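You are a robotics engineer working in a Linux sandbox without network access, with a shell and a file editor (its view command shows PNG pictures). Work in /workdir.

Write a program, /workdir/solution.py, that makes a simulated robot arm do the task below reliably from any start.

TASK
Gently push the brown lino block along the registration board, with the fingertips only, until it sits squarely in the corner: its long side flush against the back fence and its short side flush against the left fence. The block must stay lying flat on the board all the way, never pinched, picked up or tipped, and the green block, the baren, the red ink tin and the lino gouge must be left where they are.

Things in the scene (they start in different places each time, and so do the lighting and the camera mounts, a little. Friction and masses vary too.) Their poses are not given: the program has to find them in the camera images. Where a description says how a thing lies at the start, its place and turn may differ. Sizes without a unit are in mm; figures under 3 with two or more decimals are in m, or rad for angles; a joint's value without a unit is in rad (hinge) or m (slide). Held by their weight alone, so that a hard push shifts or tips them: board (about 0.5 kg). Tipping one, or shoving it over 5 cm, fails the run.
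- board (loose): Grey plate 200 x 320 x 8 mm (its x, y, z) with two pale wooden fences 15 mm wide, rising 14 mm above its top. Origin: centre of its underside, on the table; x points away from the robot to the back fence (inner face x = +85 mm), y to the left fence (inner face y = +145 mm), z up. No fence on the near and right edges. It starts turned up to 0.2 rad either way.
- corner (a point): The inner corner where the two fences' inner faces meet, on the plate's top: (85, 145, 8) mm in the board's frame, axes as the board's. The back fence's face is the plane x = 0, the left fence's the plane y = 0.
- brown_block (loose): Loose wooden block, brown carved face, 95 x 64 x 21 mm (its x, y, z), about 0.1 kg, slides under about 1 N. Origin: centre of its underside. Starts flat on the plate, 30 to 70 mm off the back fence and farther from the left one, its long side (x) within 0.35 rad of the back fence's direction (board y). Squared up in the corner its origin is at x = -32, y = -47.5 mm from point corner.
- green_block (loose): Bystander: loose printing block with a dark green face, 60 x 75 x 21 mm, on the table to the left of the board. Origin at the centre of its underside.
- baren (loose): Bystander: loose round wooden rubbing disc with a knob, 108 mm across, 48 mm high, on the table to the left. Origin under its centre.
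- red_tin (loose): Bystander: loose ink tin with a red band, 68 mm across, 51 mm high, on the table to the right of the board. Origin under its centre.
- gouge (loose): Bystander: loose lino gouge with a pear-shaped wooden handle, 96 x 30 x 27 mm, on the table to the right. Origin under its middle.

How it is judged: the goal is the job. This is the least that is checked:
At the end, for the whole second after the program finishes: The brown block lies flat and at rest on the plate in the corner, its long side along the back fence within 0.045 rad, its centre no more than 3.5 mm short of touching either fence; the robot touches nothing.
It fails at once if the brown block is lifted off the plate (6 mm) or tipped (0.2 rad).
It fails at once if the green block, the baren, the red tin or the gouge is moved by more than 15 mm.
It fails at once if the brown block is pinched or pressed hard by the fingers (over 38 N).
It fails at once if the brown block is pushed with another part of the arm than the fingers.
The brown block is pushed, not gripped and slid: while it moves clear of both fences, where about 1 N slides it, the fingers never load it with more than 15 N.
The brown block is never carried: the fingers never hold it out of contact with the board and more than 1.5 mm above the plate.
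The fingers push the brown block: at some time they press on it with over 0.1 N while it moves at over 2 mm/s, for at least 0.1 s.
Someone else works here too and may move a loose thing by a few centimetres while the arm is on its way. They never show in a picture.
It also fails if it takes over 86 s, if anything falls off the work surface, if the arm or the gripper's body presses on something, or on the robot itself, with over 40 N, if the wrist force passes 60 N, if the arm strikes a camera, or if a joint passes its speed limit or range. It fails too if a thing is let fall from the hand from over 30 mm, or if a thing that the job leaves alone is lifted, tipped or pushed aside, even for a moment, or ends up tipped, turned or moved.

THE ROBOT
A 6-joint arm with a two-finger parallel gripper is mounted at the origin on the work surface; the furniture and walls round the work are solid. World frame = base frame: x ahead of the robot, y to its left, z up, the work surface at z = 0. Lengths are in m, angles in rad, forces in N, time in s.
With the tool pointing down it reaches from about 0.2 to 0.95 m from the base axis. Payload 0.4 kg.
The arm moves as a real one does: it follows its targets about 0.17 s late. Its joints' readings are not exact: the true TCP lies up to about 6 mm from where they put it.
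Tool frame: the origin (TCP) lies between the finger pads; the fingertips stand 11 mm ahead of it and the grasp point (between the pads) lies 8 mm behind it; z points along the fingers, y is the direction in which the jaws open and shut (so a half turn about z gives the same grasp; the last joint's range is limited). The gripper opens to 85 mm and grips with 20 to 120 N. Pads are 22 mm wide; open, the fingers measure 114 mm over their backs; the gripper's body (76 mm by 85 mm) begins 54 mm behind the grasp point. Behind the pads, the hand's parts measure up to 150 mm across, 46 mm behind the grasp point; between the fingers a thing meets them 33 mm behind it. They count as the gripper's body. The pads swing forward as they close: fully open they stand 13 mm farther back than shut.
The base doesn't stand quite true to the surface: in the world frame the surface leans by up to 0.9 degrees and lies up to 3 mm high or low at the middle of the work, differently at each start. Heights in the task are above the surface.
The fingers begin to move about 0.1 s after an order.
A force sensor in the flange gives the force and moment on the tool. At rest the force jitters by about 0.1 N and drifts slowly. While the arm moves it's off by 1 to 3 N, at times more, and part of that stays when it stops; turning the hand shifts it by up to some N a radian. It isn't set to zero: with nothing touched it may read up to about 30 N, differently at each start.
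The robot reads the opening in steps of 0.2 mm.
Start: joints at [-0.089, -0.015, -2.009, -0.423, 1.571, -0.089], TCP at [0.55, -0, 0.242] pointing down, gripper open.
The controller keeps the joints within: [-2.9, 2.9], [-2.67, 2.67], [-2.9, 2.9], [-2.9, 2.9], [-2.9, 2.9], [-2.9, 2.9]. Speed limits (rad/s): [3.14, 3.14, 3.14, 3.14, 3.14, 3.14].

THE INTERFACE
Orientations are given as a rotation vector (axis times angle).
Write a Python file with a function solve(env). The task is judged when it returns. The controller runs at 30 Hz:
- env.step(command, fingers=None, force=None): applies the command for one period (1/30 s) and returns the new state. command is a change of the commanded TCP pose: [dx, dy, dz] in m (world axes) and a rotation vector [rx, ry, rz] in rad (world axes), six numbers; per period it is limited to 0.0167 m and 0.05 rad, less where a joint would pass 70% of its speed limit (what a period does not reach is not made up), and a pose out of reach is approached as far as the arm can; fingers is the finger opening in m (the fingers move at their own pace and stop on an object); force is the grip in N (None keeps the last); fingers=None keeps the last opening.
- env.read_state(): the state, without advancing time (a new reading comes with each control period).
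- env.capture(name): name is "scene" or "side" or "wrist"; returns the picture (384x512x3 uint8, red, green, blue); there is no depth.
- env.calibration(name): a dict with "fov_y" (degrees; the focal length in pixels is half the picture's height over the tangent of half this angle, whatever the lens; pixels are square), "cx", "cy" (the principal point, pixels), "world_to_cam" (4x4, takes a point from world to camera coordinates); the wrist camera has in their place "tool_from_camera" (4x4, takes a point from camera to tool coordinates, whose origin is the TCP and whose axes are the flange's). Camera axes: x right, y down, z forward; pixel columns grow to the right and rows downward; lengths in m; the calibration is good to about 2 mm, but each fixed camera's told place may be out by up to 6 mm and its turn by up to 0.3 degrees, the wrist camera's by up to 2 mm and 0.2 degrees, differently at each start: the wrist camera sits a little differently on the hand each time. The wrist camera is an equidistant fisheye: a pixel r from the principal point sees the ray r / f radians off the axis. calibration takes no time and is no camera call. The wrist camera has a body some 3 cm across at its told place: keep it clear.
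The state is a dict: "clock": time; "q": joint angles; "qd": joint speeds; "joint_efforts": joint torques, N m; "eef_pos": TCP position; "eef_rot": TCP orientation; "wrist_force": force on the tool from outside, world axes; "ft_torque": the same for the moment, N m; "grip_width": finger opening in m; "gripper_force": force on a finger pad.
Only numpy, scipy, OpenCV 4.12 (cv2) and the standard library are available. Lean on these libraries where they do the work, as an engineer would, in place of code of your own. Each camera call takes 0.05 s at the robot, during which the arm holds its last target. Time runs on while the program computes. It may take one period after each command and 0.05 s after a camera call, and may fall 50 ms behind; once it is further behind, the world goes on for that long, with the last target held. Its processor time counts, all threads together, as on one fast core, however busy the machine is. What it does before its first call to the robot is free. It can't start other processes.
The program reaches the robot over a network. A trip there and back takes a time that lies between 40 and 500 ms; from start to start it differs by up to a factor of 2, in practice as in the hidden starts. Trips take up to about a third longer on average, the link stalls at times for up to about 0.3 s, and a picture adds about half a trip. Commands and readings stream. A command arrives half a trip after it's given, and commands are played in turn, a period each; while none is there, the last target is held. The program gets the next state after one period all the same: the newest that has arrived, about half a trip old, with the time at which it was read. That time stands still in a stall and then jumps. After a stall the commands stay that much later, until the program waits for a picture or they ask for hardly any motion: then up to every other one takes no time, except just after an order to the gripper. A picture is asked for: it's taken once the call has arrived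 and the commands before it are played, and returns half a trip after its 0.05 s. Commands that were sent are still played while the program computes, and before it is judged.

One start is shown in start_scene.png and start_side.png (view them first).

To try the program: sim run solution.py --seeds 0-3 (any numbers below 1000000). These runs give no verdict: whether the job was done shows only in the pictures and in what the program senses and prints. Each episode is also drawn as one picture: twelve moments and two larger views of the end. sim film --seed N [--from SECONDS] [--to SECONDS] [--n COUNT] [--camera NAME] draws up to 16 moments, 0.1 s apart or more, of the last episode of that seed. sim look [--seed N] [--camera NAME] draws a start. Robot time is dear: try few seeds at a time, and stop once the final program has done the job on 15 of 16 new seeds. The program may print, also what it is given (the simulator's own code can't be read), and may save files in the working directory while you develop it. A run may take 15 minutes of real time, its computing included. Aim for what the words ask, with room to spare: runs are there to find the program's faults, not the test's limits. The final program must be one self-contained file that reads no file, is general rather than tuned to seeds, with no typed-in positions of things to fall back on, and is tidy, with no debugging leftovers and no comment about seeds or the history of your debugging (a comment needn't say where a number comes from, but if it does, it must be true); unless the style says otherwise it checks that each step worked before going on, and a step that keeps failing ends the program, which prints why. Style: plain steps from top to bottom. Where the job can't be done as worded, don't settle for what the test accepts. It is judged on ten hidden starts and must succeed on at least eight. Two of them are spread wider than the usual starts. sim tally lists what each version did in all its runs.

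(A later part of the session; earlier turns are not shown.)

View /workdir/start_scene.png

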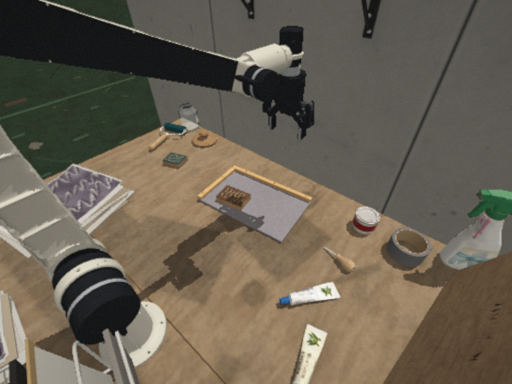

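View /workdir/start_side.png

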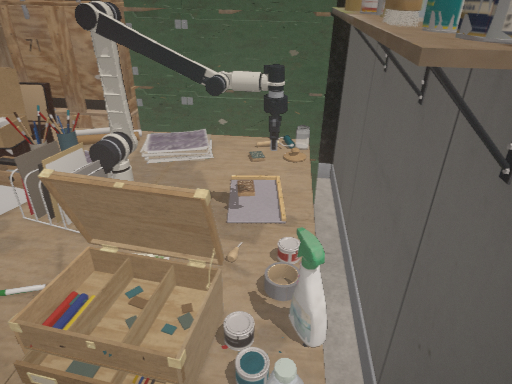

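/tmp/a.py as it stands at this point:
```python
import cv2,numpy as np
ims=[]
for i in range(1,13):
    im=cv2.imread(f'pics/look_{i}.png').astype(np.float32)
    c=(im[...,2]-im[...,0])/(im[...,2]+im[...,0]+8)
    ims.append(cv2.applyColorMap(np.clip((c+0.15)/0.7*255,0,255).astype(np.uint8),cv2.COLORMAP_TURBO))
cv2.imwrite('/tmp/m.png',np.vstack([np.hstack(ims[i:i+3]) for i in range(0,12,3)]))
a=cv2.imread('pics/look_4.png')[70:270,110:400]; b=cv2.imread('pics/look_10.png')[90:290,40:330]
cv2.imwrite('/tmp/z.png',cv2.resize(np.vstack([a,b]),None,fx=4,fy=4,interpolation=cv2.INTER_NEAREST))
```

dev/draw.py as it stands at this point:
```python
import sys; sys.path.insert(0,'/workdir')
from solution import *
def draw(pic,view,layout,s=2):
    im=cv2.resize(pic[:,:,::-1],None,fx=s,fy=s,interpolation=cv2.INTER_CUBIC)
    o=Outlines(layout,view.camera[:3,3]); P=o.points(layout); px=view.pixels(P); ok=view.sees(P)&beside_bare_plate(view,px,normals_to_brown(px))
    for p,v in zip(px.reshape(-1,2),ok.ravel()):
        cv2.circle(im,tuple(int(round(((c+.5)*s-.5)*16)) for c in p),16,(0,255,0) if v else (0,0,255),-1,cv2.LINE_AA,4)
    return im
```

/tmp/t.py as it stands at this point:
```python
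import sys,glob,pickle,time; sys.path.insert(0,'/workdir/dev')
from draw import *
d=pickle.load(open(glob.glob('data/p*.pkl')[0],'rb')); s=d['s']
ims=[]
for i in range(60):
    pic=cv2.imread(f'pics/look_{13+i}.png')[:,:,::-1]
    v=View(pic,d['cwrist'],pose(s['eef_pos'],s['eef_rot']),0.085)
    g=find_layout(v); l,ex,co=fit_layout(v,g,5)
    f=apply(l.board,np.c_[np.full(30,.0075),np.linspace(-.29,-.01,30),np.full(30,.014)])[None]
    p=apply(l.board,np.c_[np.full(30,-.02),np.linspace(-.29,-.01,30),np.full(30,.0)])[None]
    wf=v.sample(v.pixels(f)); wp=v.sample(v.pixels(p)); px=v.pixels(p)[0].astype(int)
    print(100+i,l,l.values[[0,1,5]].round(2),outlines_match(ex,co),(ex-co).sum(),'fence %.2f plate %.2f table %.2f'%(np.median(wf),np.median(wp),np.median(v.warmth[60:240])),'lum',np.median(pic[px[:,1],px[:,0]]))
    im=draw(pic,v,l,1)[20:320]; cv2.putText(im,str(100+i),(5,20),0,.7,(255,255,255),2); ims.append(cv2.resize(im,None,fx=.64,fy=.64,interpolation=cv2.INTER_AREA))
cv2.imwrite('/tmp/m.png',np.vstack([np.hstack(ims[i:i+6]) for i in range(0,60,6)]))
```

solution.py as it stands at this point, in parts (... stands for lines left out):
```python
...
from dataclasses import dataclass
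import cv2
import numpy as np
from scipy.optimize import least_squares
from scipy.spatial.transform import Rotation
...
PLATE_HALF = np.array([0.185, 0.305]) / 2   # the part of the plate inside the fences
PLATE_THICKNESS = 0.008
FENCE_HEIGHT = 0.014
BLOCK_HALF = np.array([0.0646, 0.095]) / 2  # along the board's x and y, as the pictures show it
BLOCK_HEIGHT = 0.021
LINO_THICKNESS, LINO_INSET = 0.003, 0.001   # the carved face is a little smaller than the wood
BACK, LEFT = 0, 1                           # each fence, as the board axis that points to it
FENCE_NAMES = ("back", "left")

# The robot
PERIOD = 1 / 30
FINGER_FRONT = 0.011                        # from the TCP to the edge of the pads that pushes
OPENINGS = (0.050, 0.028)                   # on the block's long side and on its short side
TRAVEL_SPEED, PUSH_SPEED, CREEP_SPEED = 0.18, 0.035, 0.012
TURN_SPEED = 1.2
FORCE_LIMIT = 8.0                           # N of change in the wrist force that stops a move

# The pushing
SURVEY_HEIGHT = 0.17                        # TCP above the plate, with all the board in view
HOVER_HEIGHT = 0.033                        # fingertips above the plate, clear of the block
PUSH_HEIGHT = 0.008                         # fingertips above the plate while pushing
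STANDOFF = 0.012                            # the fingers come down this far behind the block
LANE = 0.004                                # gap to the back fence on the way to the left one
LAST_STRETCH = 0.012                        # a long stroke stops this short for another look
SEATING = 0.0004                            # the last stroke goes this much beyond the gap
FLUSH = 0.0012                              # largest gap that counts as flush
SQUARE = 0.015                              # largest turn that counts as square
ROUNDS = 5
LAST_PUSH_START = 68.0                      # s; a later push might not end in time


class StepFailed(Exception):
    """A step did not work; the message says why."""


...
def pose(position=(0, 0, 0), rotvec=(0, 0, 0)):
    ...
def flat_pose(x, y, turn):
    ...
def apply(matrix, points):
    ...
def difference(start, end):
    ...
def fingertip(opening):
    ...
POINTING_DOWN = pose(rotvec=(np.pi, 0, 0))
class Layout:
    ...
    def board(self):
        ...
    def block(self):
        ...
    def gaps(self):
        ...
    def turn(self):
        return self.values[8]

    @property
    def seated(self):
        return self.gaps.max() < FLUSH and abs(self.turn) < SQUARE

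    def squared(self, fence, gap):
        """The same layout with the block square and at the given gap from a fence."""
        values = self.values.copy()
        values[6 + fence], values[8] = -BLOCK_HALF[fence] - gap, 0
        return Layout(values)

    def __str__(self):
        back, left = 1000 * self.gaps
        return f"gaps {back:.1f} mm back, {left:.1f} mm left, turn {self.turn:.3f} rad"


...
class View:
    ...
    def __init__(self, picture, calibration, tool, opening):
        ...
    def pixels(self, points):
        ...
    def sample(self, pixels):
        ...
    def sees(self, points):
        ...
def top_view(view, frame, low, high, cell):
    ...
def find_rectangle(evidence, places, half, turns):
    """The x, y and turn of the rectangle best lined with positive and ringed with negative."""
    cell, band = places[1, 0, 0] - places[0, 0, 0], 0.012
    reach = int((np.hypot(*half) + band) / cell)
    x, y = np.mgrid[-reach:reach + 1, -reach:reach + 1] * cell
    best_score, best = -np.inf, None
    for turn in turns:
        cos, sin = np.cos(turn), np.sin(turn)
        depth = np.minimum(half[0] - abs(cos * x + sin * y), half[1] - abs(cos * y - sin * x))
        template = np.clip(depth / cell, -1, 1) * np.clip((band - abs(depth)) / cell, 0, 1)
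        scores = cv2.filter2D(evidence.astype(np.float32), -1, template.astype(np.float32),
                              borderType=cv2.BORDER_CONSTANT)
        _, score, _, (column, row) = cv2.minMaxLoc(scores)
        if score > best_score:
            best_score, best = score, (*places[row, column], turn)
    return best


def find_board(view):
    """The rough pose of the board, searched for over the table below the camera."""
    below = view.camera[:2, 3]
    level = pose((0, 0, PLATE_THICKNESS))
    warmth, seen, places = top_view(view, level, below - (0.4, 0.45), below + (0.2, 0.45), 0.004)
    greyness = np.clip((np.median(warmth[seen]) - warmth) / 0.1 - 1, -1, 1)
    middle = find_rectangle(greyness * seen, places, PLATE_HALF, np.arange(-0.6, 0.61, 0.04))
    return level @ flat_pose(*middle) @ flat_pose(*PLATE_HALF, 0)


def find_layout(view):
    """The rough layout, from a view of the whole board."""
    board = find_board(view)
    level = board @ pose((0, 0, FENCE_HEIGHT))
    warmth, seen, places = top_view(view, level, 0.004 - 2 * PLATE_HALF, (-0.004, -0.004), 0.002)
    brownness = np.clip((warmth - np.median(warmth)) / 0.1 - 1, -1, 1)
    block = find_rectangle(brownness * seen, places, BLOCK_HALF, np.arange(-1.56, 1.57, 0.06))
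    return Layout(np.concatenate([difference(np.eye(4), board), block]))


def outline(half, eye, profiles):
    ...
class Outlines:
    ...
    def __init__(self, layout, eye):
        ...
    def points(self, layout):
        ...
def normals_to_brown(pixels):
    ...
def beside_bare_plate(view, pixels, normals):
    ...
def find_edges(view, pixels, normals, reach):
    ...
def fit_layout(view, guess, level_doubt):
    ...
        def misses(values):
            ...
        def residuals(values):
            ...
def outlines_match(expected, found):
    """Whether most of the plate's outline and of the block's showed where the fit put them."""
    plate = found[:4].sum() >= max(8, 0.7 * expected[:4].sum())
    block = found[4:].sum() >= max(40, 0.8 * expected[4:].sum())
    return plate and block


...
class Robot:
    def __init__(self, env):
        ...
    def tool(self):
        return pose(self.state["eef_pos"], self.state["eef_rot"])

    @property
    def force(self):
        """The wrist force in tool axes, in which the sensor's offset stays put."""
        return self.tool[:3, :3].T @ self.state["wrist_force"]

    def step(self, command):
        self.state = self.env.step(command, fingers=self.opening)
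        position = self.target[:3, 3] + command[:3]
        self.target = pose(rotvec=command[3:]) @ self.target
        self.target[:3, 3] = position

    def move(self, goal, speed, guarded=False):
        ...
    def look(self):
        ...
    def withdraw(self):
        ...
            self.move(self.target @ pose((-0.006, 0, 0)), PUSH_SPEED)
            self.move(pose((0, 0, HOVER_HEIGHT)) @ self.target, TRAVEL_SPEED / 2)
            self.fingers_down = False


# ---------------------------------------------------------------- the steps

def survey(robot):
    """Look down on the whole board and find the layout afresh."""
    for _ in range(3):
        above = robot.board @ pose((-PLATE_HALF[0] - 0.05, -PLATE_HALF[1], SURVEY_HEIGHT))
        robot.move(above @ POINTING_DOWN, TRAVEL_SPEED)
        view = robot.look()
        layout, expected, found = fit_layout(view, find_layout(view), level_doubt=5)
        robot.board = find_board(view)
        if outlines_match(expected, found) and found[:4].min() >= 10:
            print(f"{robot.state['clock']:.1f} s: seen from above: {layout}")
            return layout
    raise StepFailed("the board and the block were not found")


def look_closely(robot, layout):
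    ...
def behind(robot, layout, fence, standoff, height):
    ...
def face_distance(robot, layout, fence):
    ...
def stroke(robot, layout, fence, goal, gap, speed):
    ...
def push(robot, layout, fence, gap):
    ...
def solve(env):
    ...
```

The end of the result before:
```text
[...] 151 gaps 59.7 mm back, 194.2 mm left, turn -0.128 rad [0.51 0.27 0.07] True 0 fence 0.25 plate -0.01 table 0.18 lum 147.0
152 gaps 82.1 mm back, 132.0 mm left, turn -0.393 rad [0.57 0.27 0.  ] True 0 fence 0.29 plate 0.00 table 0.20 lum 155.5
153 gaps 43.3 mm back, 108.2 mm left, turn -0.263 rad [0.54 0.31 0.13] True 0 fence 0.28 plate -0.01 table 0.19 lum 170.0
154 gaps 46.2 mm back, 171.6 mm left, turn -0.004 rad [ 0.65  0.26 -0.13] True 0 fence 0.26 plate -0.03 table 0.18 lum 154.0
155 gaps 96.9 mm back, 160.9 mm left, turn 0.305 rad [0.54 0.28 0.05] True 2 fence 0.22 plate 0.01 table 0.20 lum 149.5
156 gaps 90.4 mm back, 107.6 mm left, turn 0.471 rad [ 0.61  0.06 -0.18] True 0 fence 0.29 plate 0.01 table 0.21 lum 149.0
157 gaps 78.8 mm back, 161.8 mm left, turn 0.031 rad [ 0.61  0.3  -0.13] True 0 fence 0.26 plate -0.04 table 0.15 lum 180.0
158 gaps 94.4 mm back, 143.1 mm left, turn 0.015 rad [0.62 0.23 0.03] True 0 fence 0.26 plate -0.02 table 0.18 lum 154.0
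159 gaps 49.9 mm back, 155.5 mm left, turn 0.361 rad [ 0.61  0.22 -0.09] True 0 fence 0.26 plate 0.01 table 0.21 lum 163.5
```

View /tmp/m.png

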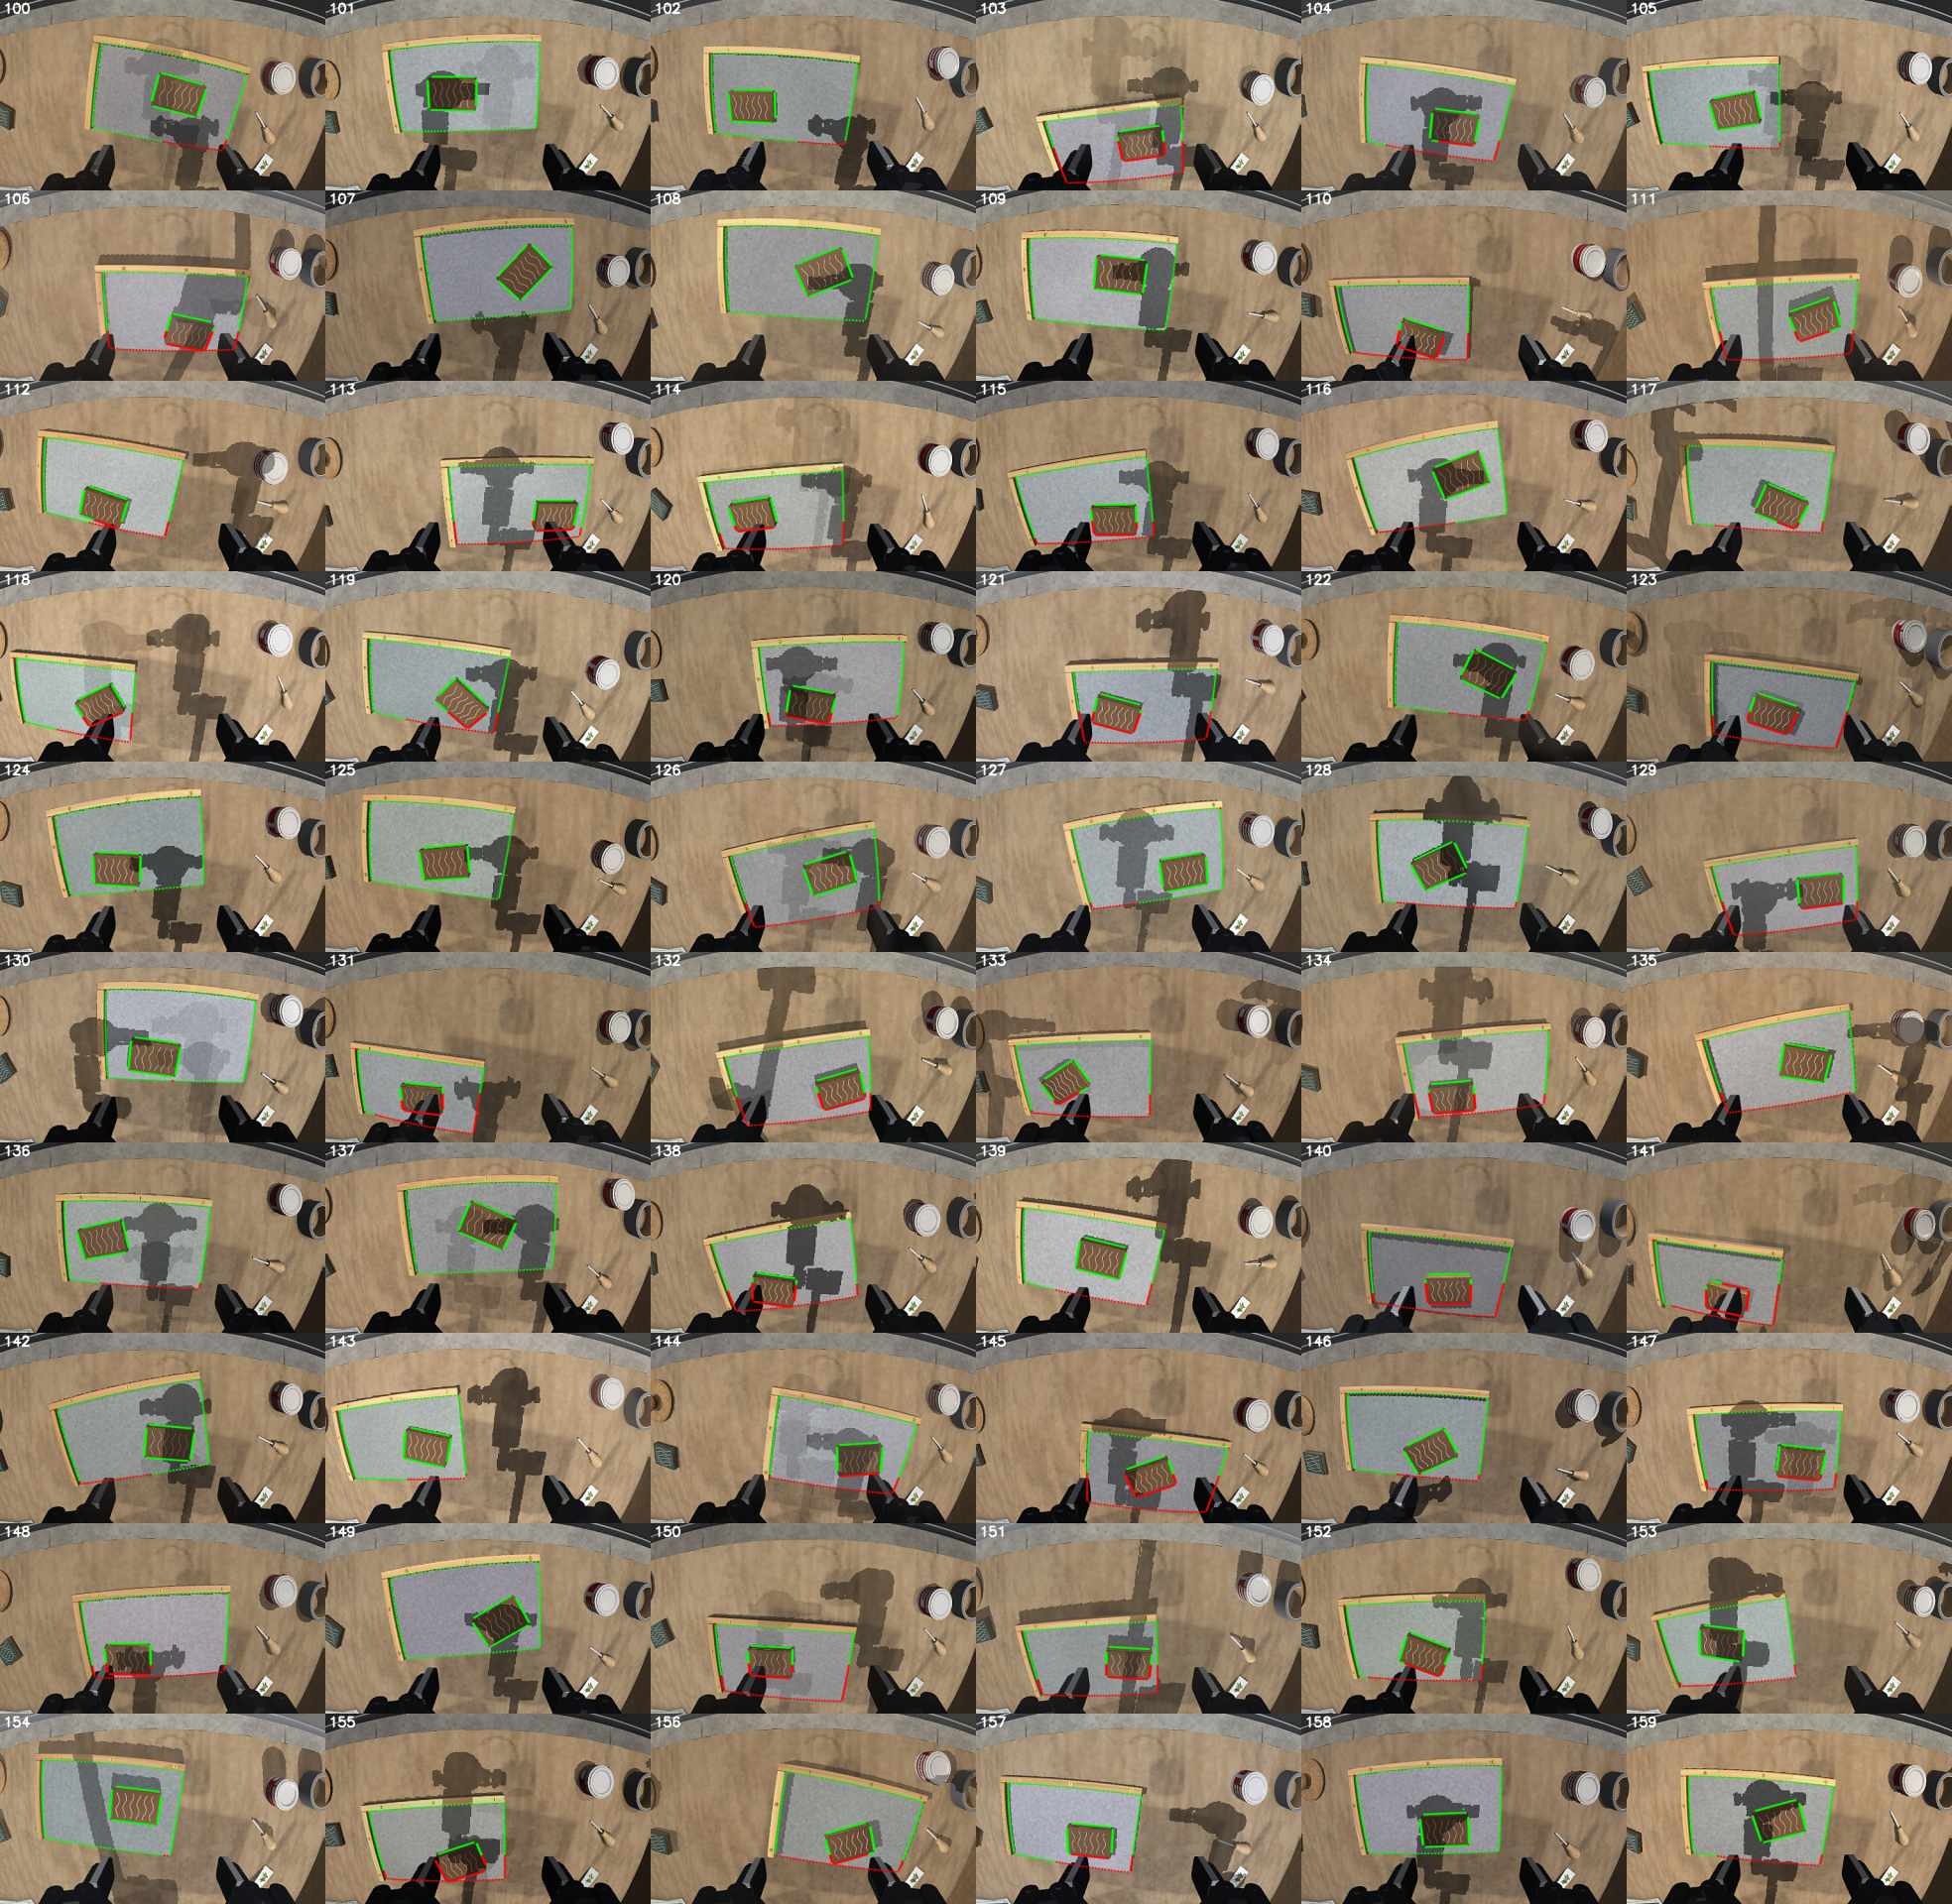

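```bash
cd /workdir; python3 - <<'E'
s=open('solution.py').read()
def rep(a,b):
    global s
    assert s.count(a)==1,a
    s=s.replace(a,b)
rep('0.18, 0.035, 0.012','0.18, 0.035, 0.014')
rep('FORCE_LIMIT = 8.0 ','FORCE_LIMIT = 6.0 ')
rep('FLUSH = 0.0012 ','FLUSH = 0.0015 ')
rep('SEATING = 0.0004 ','SEATING = 0.0003 ')
rep('''ROUNDS = 5
LAST_PUSH_START = 68.0 ''','''ROUNDS = 4
LAST_PUSH_START = 62.0 ''')
rep('''LAST_STRETCH = 0.012 ''','''ROOMY_GAP = 0.165                           # up to this left gap the fingers land over the plate
MAX_SLANT = 0.3                             # sideways travel per forward travel in a push
LAST_STRETCH = 0.012 ''')
rep('''    def squared(self, fence, gap):
        """The same layout with the block square and at the given gap from a fence."""
        values = self.values.copy()
        values[6 + fence], values[8] = -BLOCK_HALF[fence] - gap, 0
        return Layout(values)
''','''    def squared(self, gaps):
        """The same board with the block square and at the given gaps from the fences."""
        return Layout(np.concatenate([self.values[:6], -BLOCK_HALF - gaps, [0]]))
''')
rep('''    """The x, y and turn of the rectangle best lined with positive and ringed with negative."""''',
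'''    """The x, y and turn of the rectangle best lined with positive evidence and ringed with
    negative, and the share of a perfect match that it reaches."""''')
rep('''        scores = cv2.filter2D(evidence.astype(np.float32), -1, template.astype(np.float32),
                              borderType=cv2.BORDER_CONSTANT)''','''        template /= abs(template).sum()
        scores = cv2.filter2D(evidence.astype(np.float32), -1, template.astype(np.float32),
                              borderType=cv2.BORDER_CONSTANT)''')
rep("    return best\n","    return best, best_score\n")
rep('''    middle = find_rectangle(greyness * seen, places, PLATE_HALF, np.arange(-0.6, 0.61, 0.04))
''','''    middle, match = find_rectangle(greyness * seen, places, PLATE_HALF, np.arange(-0.6, 0.61, 0.04))
    if match < 0.3:
        raise StepFailed("no grey plate is in view")
''')
rep("    block = find_rectangle(","    block, _ = find_rectangle(")
rep('''    return plate and block
''','''    return plate and block and (found >= 0.4 * expected)[expected >= 20].all()
''')
s=s[:s.index('def survey(')]+'''def survey(robot, board):
    """Look down on the whole board, starting from its rough pose, and find the layout afresh."""
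    for _ in range(3):
        above = board @ pose((-PLATE_HALF[0] - 0.05, -PLATE_HALF[1], SURVEY_HEIGHT))
        robot.move(above @ POINTING_DOWN, TRAVEL_SPEED)
        view = robot.look()
        rough = find_layout(view)
        layout, expected, found = fit_layout(view, rough, level_doubt=5)
        if outlines_match(expected, found) and found[:4].min() >= 10:
            robot.report(f"seen from above: {layout}")
            return layout
        board = rough.board
    raise StepFailed("the outlines of the board and the block could not be made out")


def look_closely(robot, layout):
    """Measure the layout from close by, where it should be nearly as given."""
    layout, expected, found = fit_layout(robot.look(), layout, level_doubt=1)
    if not outlines_match(expected, found):
        raise StepFailed("the block or the board is not where it was expected")
    return layout


def behind(robot, layout, fence, standoff, height):
    """The tool pose with the fingertips square to the face that is pushed towards a fence."""
    back = BLOCK_HALF[fence] + robot.finger_front + standoff
    facing = layout.block @ flat_pose(0, 0, fence * np.pi / 2)
    return facing @ pose((-back, 0, height + fingertip(OPENINGS[fence]))) @ POINTING_DOWN


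def face_distance(robot, layout, fence):
    """How far ahead of the TCP the pushed face lies."""
    return (np.linalg.inv(robot.tool) @ layout.block)[0, 3] - BLOCK_HALF[fence]


def come_down(robot, layout, fence):
    """Hover behind the block, check that it is still there, and lower the fingertips."""
    robot.opening = OPENINGS[fence]
    robot.move(behind(robot, layout, fence, STANDOFF, HOVER_HEIGHT), TRAVEL_SPEED)
    layout = look_closely(robot, layout)
    robot.move(behind(robot, layout, fence, STANDOFF, HOVER_HEIGHT), PUSH_SPEED)
    robot.move(behind(robot, layout, fence, STANDOFF, PUSH_HEIGHT), CREEP_SPEED, guarded=True)
    robot.fingers_down = True
    return layout


def long_stroke(robot, layout, fence):
    """Push the block to the last stretch before a fence, straightening it on the way."""
    gaps = layout.gaps
    length = max(gaps[fence] - LAST_STRETCH, 0)
    gaps[fence] = LAST_STRETCH
    # A block near the plate's open right edge is steered inwards, away from the things beside it.
    gaps[LEFT] -= np.clip(gaps[LEFT] - ROOMY_GAP, 0, MAX_SLANT * length)
    if length > 0:
        robot.move(behind(robot, layout, fence, 0.002, PUSH_HEIGHT), PUSH_SPEED, guarded=True)
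    robot.move(behind(robot, layout.squared(gaps), fence, 0, PUSH_HEIGHT), PUSH_SPEED, guarded=True)
    after = look_closely(robot, layout.squared(np.minimum(gaps, layout.gaps)))
    if length > 0.01 and abs(after.turn) < SQUARE:
        robot.finger_front = face_distance(robot, after, fence)
    return after


def short_stroke(robot, layout, fence, gap):
    """Creep on by just the room that the camera shows, to leave the given gap to a fence."""
    slack = face_distance(robot, layout, fence) - robot.finger_front
    length = slack + layout.gaps[fence] - gap + SEATING
    robot.move(pose(length * layout.board[:3, fence]) @ robot.target, CREEP_SPEED, guarded=True)
    gaps = layout.gaps
    gaps[fence] = min(gaps[fence], gap)
    return look_closely(robot, layout.squared(gaps))


def push(robot, layout, fence, gap):
    """Push the block square towards a fence until the given gap is left, and let go of it."""
    if robot.state["clock"] > LAST_PUSH_START:
        raise StepFailed("there is no time for another push")
    layout = come_down(robot, layout, fence)
    layout = long_stroke(robot, layout, fence)
    for _ in range(2):
        layout = short_stroke(robot, layout, fence, gap)
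        if layout.gaps[fence] < gap + FLUSH:
            robot.report(f"pushed towards the {FENCE_NAMES[fence]} fence: {layout}")
            robot.withdraw()
            return layout
    raise StepFailed(f"the block stopped short of the {FENCE_NAMES[fence]} fence: {layout}")


def push_into_corner(robot, layout):
    """The three pushes, less any that the block does not need."""
    # Square the block up and bring it close to the back fence.
    if layout.gaps[LEFT] > FLUSH and (layout.gaps[BACK] > 2 * LANE or abs(layout.turn) > 3 * SQUARE):
        layout = push(robot, layout, BACK, LANE)
    # Slide it along, just clear of that fence, until it meets the left one.
    if layout.gaps[LEFT] > FLUSH:
        layout = push(robot, layout, LEFT, 0)
    # Seat it against the back fence.
    if layout.gaps[BACK] > FLUSH / 2 or abs(layout.turn) > SQUARE:
        push(robot, layout, BACK, 0)


def solve(env):
    robot = Robot(env)
    try:
        # 1. Find the board and the block.
        layout = survey(robot, find_board(robot.look()))
        for _ in range(ROUNDS):
            # 2. Push. If a step fails, get clear, so that the next round starts from a fresh look.
            try:
                push_into_corner(robot, layout)
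            except StepFailed as failure:
                robot.report(failure)
                robot.withdraw()
            # 3. Check the result from above.
            layout = survey(robot, layout.board)
            if layout.seated:
                robot.report("done: the block sits squarely in the corner")
                return
            if robot.state["clock"] > LAST_PUSH_START:
                break
        robot.report(f"giving up: the block is still not seated: {layout}")
    except StepFailed as failure:
        robot.report(f"giving up: {failure}")
'''
rep('''    def step(self, command):''','''    def report(self, message):
        print(f"{self.state['clock']:.1f} s: {message}")

    def step(self, command):''')
open('solution.py','w').write(s)
E
cat > /tmp/t.py <<'E'
import sys,glob,pickle,time; sys.path.insert(0,'/workdir/dev')
from draw import *
import solution as S
d=pickle.load(open(glob.glob('data/p*.pkl')[0],'rb')); s=d['s']
fr=S.find_rectangle; M=[]
def g(*a):
    r=fr(*a); M.append(r[1]); return r
S.find_rectangle=g
for i in range(60):
    pic=cv2.imread(f'pics/look_{13+i}.png')[:,:,::-1]
    v=View(pic,d['cwrist'],pose(s['eef_pos'],s['eef_rot']),0.085); S.find_board(v)
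print(np.sort(M).round(2))
v.warmth[50:330,20:420]=np.where(v.warmth[50:330,20:420]<.13,.2,v.warmth[50:330,20:420])
try: S.find_board(v)
except StepFailed as e: print(e)
print('no board',M[-1])
E
python3 /tmp/t.py; cat solution.py dev/rec.py > dev/inst.py; for s in 107 118 119 151; do sim run dev/inst.py --seeds $s; done
```

```text
[0.4  0.44 0.46 0.46 0.46 0.47 0.48 0.48 0.48 0.48 0.5  0.5  0.51 0.51
 0.51 0.51 0.53 0.53 0.54 0.54 0.54 0.55 0.57 0.57 0.57 0.58 0.58 0.58
 0.59 0.61 0.62 0.62 0.63 0.63 0.64 0.64 0.64 0.64 0.64 0.65 0.67 0.68
 0.7  0.7  0.71 0.71 0.71 0.74 0.77 0.81 0.83 0.86 0.86 0.87 0.87 0.88
 0.89 0.89 0.9  0.97]
no grey plate is in view
no board 0.2520942986011505
seed 107: ran (38.61 s, 0.38 s of it while the program computed)
  peaks (forces smoothed over 0.04 s; joint_speed as a share of its limit): {'wrist_N': 1.96, 'joint_speed': 0.4}
  printed:
       2.2 g 59.3 148.7 t 0.748 | B 640.0 129.4 0.3 y 0.087 | blk 46.7 46.7 178.5 40 40 40 40 40 40 40 40 miss 0 0 0 0 0 0 0 0
    2.2 s: seen from above: gaps 59.3 mm back, 148.7 mm left, turn 0.748 rad
       4.3 g 59.5 148.7 t 0.748 | B 640.8 130.4 1.5 y 0.089 | blk 56.7 0.9 40.9 17 6 23 20 40 40 40 40 miss 0 0 0 0 0 0 0 0
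       9.8 g 6.2 143.1 t 0.123 | B 640.2 129.6 1.5 y 0.087 | blk 47.6 -5.3 18.0 33 13 0 24 34 40 40 40 miss 1 0 0 0 0 0 0 0
       11.3 g 1.8 145.9 t 0.031 | B 640.1 129.6 1.5 y 0.087 | blk 45.0 -2.2 18.0 22 14 0 23 3 40 40 40 miss 1 0 0 0 0 0 0 0
    11.3 s: pushed towards the back fence: gaps 1.8 mm back, 145.9 mm left, turn 0.031 rad
       14.9 g 1.9 145.2 t 0.033 | B 640.0 130.0 1.1 y 0.085 | blk 72.0 -0.4 46.4 5 0 26 14 0 40 40 40 miss 0 0 0 0 0 0 0 0
       22.9 g 0.8 11.4 t 0.001 | B 638.8 129.8 0.3 y 0.085 | blk 59.1 -0.1 21.5 1 40 24 0 0 40 40 40 miss 0 0 0 0 0 0 0 0
       24.7 g 0.8 0.3 t 0.002 | B 638.6 130.4 0.3 y 0.086 | blk 59.2 -0.2 21.4 0 25 22 0 0 0 40 39 miss 0 0 0 0 0 0 0 0
    24.7 s: pushed towards the left fence: gaps 0.8 mm back, 0.3 mm left, turn 0.002 rad
       28.3 g 0.5 0.4 t -0.004 | B 638.5 129.8 0.4 y 0.090 | blk 55.9 -0.4 42.8 18 5 3 3 0 0 40 40 miss 0 0 0 0 0 0 0 0
       31.8 g 0.9 0.3 t 0.000 | B 639.2 129.5 0.4 y 0.088 | blk 56.5 1.9 17.1 14 2 0 0 0 0 39 40 miss 0 0 0 0 0 0 0 0
       33.8 g 0.3 0.6 t -0.001 | B 641.5 129.6 0.4 y 0.082 | blk 44.6 1.4 17.6 13 0 0 0 0 0 39 40 miss 1 0 0 0 0 0 0 0
    33.8 s: pushed towards the back fence: gaps 0.3 mm back, 0.6 mm left, turn -0.001 rad
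       37.1 g 0.7 0.7 t 0.000 | B 642.3 130.5 0.5 y 0.081 | blk 111.8 -104.8 169.7 28 26 40 40 0 0 38 40 miss 0 0 0 0 0 0 0 0
    37.1 s: seen from above: gaps 0.7 mm back, 0.7 mm left, turn 0.000 rad
    37.1 s: done: the block sits squarely in the corner
    saved /workdir/data/r1799215513154.pkl
seed 107 drawn, picture: /workdir/pics/film_9_107.png
1 run
seed 118: ran (42.79 s, 0.38 s of it while the program computed)
  peaks (forces smoothed over 0.04 s; joint_speed as a share of its limit): {'wrist_N': 1.77, 'joint_speed': 0.41}
  printed:
       3.4 g 56.7 186.0 t 0.577 | B 564.8 357.1 1.6 y -0.126 | blk 49.0 79.3 180.2 40 40 40 39 40 40 40 40 miss 0 0 0 0 0 0 0 0
    3.4 s: seen from above: gaps 56.7 mm back, 186.0 mm left, turn 0.577 rad
       6.5 g 56.9 185.9 t 0.577 | B 565.1 358.6 2.0 y -0.125 | blk 56.1 -0.5 42.1 11 0 20 25 40 40 40 40 miss 0 0 0 0 0 0 0 0
       12.3 g 10.8 172.6 t -0.001 | B 565.6 358.5 2.6 y -0.127 | blk 44.5 -0.5 17.3 32 5 0 22 40 40 40 40 miss 0 0 0 0 0 0 0 0
       14.0 g 3.5 172.6 t -0.003 | B 565.1 358.7 2.8 y -0.125 | blk 44.5 -0.5 17.2 27 6 0 20 40 40 40 40 miss 0 0 0 0 0 0 0 0
    14.0 s: pushed towards the back fence: gaps 3.5 mm back, 172.6 mm left, turn -0.003 rad
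       17.6 g 4.1 172.3 t -0.001 | B 564.4 358.2 2.1 y -0.127 | blk 70.6 -1.3 47.0 5 0 23 21 0 40 40 40 miss 0 0 0 0 0 0 0 0
       26.5 g 4.2 11.8 t -0.003 | B 563.3 357.8 2.4 y -0.126 | blk 59.5 -0.8 20.3 1 40 23 0 0 40 40 40 miss 0 0 0 0 0 0 0 0
       28.5 g 4.8 0.7 t -0.004 | B 563.0 358.1 2.5 y -0.126 | blk 59.4 -2.3 20.2 0 24 22 0 0 0 40 40 miss 0 0 0 0 0 0 0 0
    28.5 s: pushed towards the left fence: gaps 4.8 mm back, 0.7 mm left, turn -0.004 rad
       32.1 g 4.1 0.7 t -0.005 | B 563.7 357.3 2.6 y -0.125 | blk 57.8 0.7 42.9 18 6 4 1 13 0 40 40 miss 0 0 0 0 0 0 0 0
       35.9 g 4.0 0.6 t -0.004 | B 564.3 357.5 3.3 y -0.126 | blk 53.0 -0.6 16.8 26 1 0 0 38 0 39 40 miss 0 0 0 0 0 0 0 0
       38.0 g 0.2 0.5 t 0.000 | B 565.2 357.5 3.3 y -0.129 | blk 44.6 -0.6 16.8 14 0 0 0 0 0 39 40 miss 1 0 0 0 0 0 0 0
    38.0 s: pushed towards the back fence: gaps 0.2 mm back, 0.5 mm left, turn 0.000 rad
       41.2 g 0.9 0.6 t 0.002 | B 565.7 357.0 2.1 y -0.129 | blk 110.1 -104.5 169.5 27 26 40 40 0 0 38 40 miss 0 0 0 0 0 0 0 0
    41.2 s: seen from above: gaps 0.9 mm back, 0.6 mm left, turn 0.002 rad
    41.2 s: done: the block sits squarely in the corner
    saved /workdir/data/r1799215562503.pkl
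seed 118 drawn, picture: /workdir/pics/film_10_118.png
1 run
seed 119: ran (42.6 s, 0.37 s of it while the program computed)
  peaks (forces smoothed over 0.04 s; joint_speed as a share of its limit): {'wrist_N': 1.51, 'joint_speed': 0.42}
  printed:
       3.0 g 81.9 177.7 t -0.640 | B 604.2 258.5 2.8 y -0.154 | blk 28.3 70.7 178.2 40 40 40 40 40 40 40 40 miss 0 0 0 0 0 0 0 0
    3.0 s: seen from above: gaps 81.9 mm back, 177.7 mm left, turn -0.640 rad
       5.1 g 82.0 177.6 t -0.641 | B 604.9 260.6 3.6 y -0.152 | blk 55.0 -2.0 41.9 20 15 11 25 40 40 40 40 miss 0 0 0 0 0 0 0 0
       11.2 g 9.3 171.0 t -0.127 | B 604.9 260.1 4.1 y -0.154 | blk 45.7 5.9 17.2 34 8 0 23 40 40 40 40 miss 0 0 0 0 0 0 0 0
       12.9 g 3.0 168.6 t -0.058 | B 604.9 260.1 4.2 y -0.154 | blk 43.9 3.6 17.2 24 8 0 21 19 40 40 40 miss 1 0 0 0 0 0 0 0
    12.9 s: pushed towards the back fence: gaps 3.0 mm back, 168.6 mm left, turn -0.058 rad
       17.4 g 3.5 168.2 t -0.057 | B 607.2 258.9 3.7 y -0.156 | blk 70.6 1.6 46.2 6 0 25 17 0 40 40 40 miss 0 0 0 0 0 0 0 0
       26.2 g 3.0 11.0 t -0.002 | B 605.7 258.7 3.3 y -0.155 | blk 57.3 -0.2 21.4 1 40 23 0 0 40 40 40 miss 0 0 0 0 0 0 0 0
       28.2 g 3.4 0.7 t -0.004 | B 605.6 258.2 3.3 y -0.156 | blk 57.2 -1.3 21.2 0 25 22 0 0 0 40 40 miss 0 0 0 0 0 0 0 0
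    28.2 s: pushed towards the left fence: gaps 3.4 mm back, 0.7 mm left, turn -0.004 rad
       31.9 g 2.7 0.6 t -0.006 | B 603.2 259.0 3.8 y -0.154 | blk 52.1 -0.4 42.6 18 4 2 3 0 0 40 40 miss 0 0 0 0 0 0 0 0
       35.6 g 2.7 0.9 t -0.006 | B 603.8 259.2 3.8 y -0.154 | blk 52.2 0.0 17.5 15 1 0 0 0 0 39 40 miss 0 0 0 0 0 0 0 0
       37.7 g 0.3 0.7 t -0.001 | B 604.7 259.1 3.8 y -0.157 | blk 42.4 -0.2 17.4 14 0 0 0 0 0 39 40 miss 1 0 0 0 0 0 0 0
    37.7 s: pushed towards the back fence: gaps 0.3 mm back, 0.7 mm left, turn -0.001 rad
       41.0 g 1.1 0.8 t 0.003 | B 605.3 258.9 2.5 y -0.158 | blk 110.0 -104.7 170.1 27 26 40 40 0 0 39 40 miss 0 0 0 0 0 0 1 0
    41.0 s: seen from above: gaps 1.1 mm back, 0.8 mm left, turn 0.003 rad
    41.0 s: done: the block sits squarely in the corner
    saved /workdir/data/r1799215609896.pkl
seed 119 drawn, picture: /workdir/pics/film_11_119.png
1 run
seed 151: ran (41.2 s, 0.38 s of it while the program computed)
  peaks (forces smoothed over 0.04 s; joint_speed as a share of its limit): {'wrist_N': 1.4, 'joint_speed': 0.41}
  printed:
       3.0 g 58.8 195.4 t -0.125 | B 513.0 266.0 -0.8 y 0.066 | blk 47.6 90.5 179.7 40 40 40 27 40 40 40 12 miss 0 0 0 0 0 0 0 0
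    3.0 s: seen from above: gaps 58.8 mm back, 195.4 mm left, turn -0.125 rad
       5.2 g 59.2 195.0 t -0.125 | B 514.3 265.9 0.1 y 0.066 | blk 56.5 0.7 41.5 17 5 11 35 40 40 40 40 miss 0 0 0 0 0 0 0 0
       10.8 g 10.9 181.4 t -0.004 | B 513.2 266.3 0.7 y 0.068 | blk 43.9 0.1 17.0 31 4 0 21 40 40 40 40 miss 0 0 0 0 0 0 0 0
       12.4 g 3.6 181.4 t -0.003 | B 513.3 266.3 0.7 y 0.067 | blk 43.9 0.1 17.0 27 4 0 19 40 40 40 40 miss 0 0 0 0 0 0 0 0
    12.4 s: pushed towards the back fence: gaps 3.6 mm back, 181.4 mm left, turn -0.003 rad
       16.1 g 4.0 181.2 t -0.002 | B 511.5 265.4 -0.2 y 0.069 | blk 70.5 -1.8 47.2 5 0 22 38 0 40 40 40 miss 0 0 0 0 0 0 0 0
       25.1 g 2.9 11.2 t 0.002 | B 511.1 264.0 -0.7 y 0.065 | blk 58.6 0.3 21.0 1 40 23 0 0 40 40 40 miss 0 0 0 0 0 0 0 0
       27.0 g 2.9 0.2 t 0.001 | B 511.0 264.6 -0.7 y 0.066 | blk 58.7 0.4 20.9 0 25 22 0 0 0 40 40 miss 0 0 0 0 0 0 0 0
    27.0 s: pushed towards the left fence: gaps 2.9 mm back, 0.2 mm left, turn 0.001 rad
       30.6 g 2.7 0.3 t -0.001 | B 511.8 265.9 -0.5 y 0.069 | blk 56.3 -1.5 42.7 18 5 3 3 0 0 40 40 miss 0 0 0 0 0 0 0 0
       34.3 g 2.9 0.6 t -0.002 | B 512.5 265.6 -0.5 y 0.069 | blk 53.6 1.0 17.7 14 1 0 0 0 0 39 40 miss 0 0 0 0 0 0 0 0
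       36.4 g 0.3 0.7 t -0.002 | B 513.7 265.7 -0.5 y 0.064 | blk 43.9 1.0 17.6 13 0 0 0 0 0 39 40 miss 1 0 0 0 0 0 0 0
    36.4 s: pushed towards the back fence: gaps 0.3 mm back, 0.7 mm left, turn -0.002 rad
       39.7 g 1.1 0.2 t 0.002 | B 514.8 265.7 -1.2 y 0.063 | blk 110.7 -104.6 170.2 28 26 40 40 0 0 39 40 miss 0 0 0 0 0 0 1 0
    39.7 s: seen from above: gaps 1.1 mm back, 0.2 mm left, turn 0.002 rad
    39.7 s: done: the block sits squarely in the corner
    saved /workdir/data/r1799215653760.pkl
seed 151 drawn, picture: /workdir/pics/film_12_151.png
1 run
```

```bash
cd /workdir; python3 - <<'E'
s=open('solution.py').read()
a='''        # 1. Find the board and the block.
'''
assert a in s
s=s.replace(a,'''        # 1. Draw back and up, so that the hand hides less, and find the board and the block.
        robot.move(pose((-0.06, 0, 0.05)) @ robot.target, TRAVEL_SPEED)
''')
open('solution.py','w').write(s)
E
cat > dev/fault.py <<'E'

_survey=survey; _close=look_closely; _n=[0,0]
def survey(robot,board):
    l=_survey(robot,board); _n[0]+=1
    if _n[0]==1: l.values[6:]+=(0.02,-0.02,0.15); print('FAULT: stale block pose')
    return l
def look_closely(robot,layout):
    l=_close(robot,layout); _n[1]+=1
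    if _n[1]==1: l.values[6]+=0.03; print('FAULT: block 3 cm nearer than believed at descent')
    return l
E
cat solution.py dev/fault.py dev/rec.py > dev/inst.py; sim run dev/inst.py --seeds 127
```

```text
seed 127: ran (54.73 s, 0.78 s of it while the program computed)
  peaks (forces smoothed over 0.04 s; joint_speed as a share of its limit): {'wrist_N': 24.57, 'joint_speed': 0.4}
  printed:
       3.5 g 92.1 164.7 t 0.027 | B 594.1 134.9 0.2 y 0.155 | blk 16.7 56.7 180.0 40 40 40 40 40 40 40 40 miss 0 0 0 0 0 0 0 0
    3.5 s: seen from above: gaps 92.1 mm back, 164.7 mm left, turn 0.027 rad
    FAULT: stale block pose
       5.7 g 71.0 181.0 t 0.449 | B 594.6 134.7 0.7 y 0.156 | blk 57.7 -2.1 41.8 1 0 19 35 40 40 40 40 miss 0 0 0 0 38 26 36 40
    5.7 s: the block or the board is not where it was expected
       7.8 g 92.1 164.7 t 0.028 | B 594.4 133.9 0.5 y 0.155 | blk 18.5 59.4 169.3 40 40 40 40 40 40 40 40 miss 0 0 0 0 0 0 0 0
    7.8 s: seen from above: gaps 92.1 mm back, 164.7 mm left, turn 0.028 rad
       10.0 g 92.1 164.8 t 0.028 | B 594.6 134.9 0.5 y 0.156 | blk 55.4 -0.3 43.2 0 0 36 34 40 40 40 40 miss 0 0 0 0 0 0 0 0
    FAULT: block 3 cm nearer than believed at descent
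    13.2 s: the fingers met something that does not give way
       15.2 g 90.6 165.8 t 0.018 | B 594.6 134.3 0.8 y 0.154 | blk 20.2 60.8 169.6 40 40 40 40 40 40 40 40 miss 0 0 0 0 0 0 0 0
    15.2 s: seen from above: gaps 90.6 mm back, 165.8 mm left, turn 0.018 rad
       17.3 g 90.7 165.8 t 0.018 | B 594.7 134.9 0.8 y 0.155 | blk 55.5 -0.8 43.1 0 0 26 34 40 40 40 40 miss 0 0 0 0 0 0 0 0
       23.8 g 11.3 166.2 t -0.000 | B 594.4 134.8 1.6 y 0.155 | blk 43.7 1.5 16.9 34 8 0 23 40 40 40 40 miss 0 0 0 0 0 0 0 0
       25.6 g 3.6 166.2 t -0.001 | B 594.4 134.8 1.8 y 0.155 | blk 43.7 1.6 16.9 28 9 0 21 40 40 40 40 miss 0 0 0 0 0 0 0 0
    25.6 s: pushed towards the back fence: gaps 3.6 mm back, 166.2 mm left, turn -0.001 rad
       29.4 g 3.8 165.2 t 0.002 | B 594.3 132.4 1.2 y 0.152 | blk 69.7 -1.1 46.3 5 0 24 18 0 40 40 40 miss 0 0 0 0 0 0 0 0
       38.1 g 1.2 13.2 t -0.002 | B 592.5 133.0 0.3 y 0.153 | blk 58.5 0.8 21.9 1 40 24 0 0 40 40 40 miss 0 0 0 0 0 0 0 0
       40.3 g 1.2 0.4 t -0.001 | B 592.0 133.7 0.3 y 0.155 | blk 58.6 0.7 21.7 0 25 22 0 0 0 40 40 miss 0 0 0 0 0 0 0 0
    40.3 s: pushed towards the left fence: gaps 1.2 mm back, 0.4 mm left, turn -0.001 rad
       44.0 g 1.1 0.5 t -0.003 | B 592.1 134.4 0.3 y 0.158 | blk 55.5 -0.5 43.0 18 4 3 3 0 0 40 40 miss 0 0 0 0 0 0 0 0
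       47.7 g 1.5 0.7 t -0.002 | B 593.0 134.6 0.3 y 0.157 | blk 54.7 0.2 17.8 14 2 0 0 0 0 39 40 miss 1 0 0 0 0 0 0 0
       49.8 g 0.3 0.9 t -0.001 | B 594.0 134.7 0.3 y 0.154 | blk 43.7 0.1 17.7 14 0 0 0 0 0 39 40 miss 1 0 0 0 0 0 0 0
    49.8 s: pushed towards the back fence: gaps 0.3 mm back, 0.9 mm left, turn -0.001 rad
       53.1 g 0.9 0.4 t -0.000 | B 595.6 135.6 0.4 y 0.152 | blk 110.6 -105.5 170.1 27 26 40 40 0 0 38 40 miss 0 0 0 0 0 0 0 0
    53.1 s: seen from above: gaps 0.9 mm back, 0.4 mm left, turn -0.000 rad
    53.1 s: done: the block sits squarely in the corner
    saved /workdir/data/r1799215743427.pkl
seed 127 drawn, picture: /workdir/pics/film_13_127.png
1 run
```

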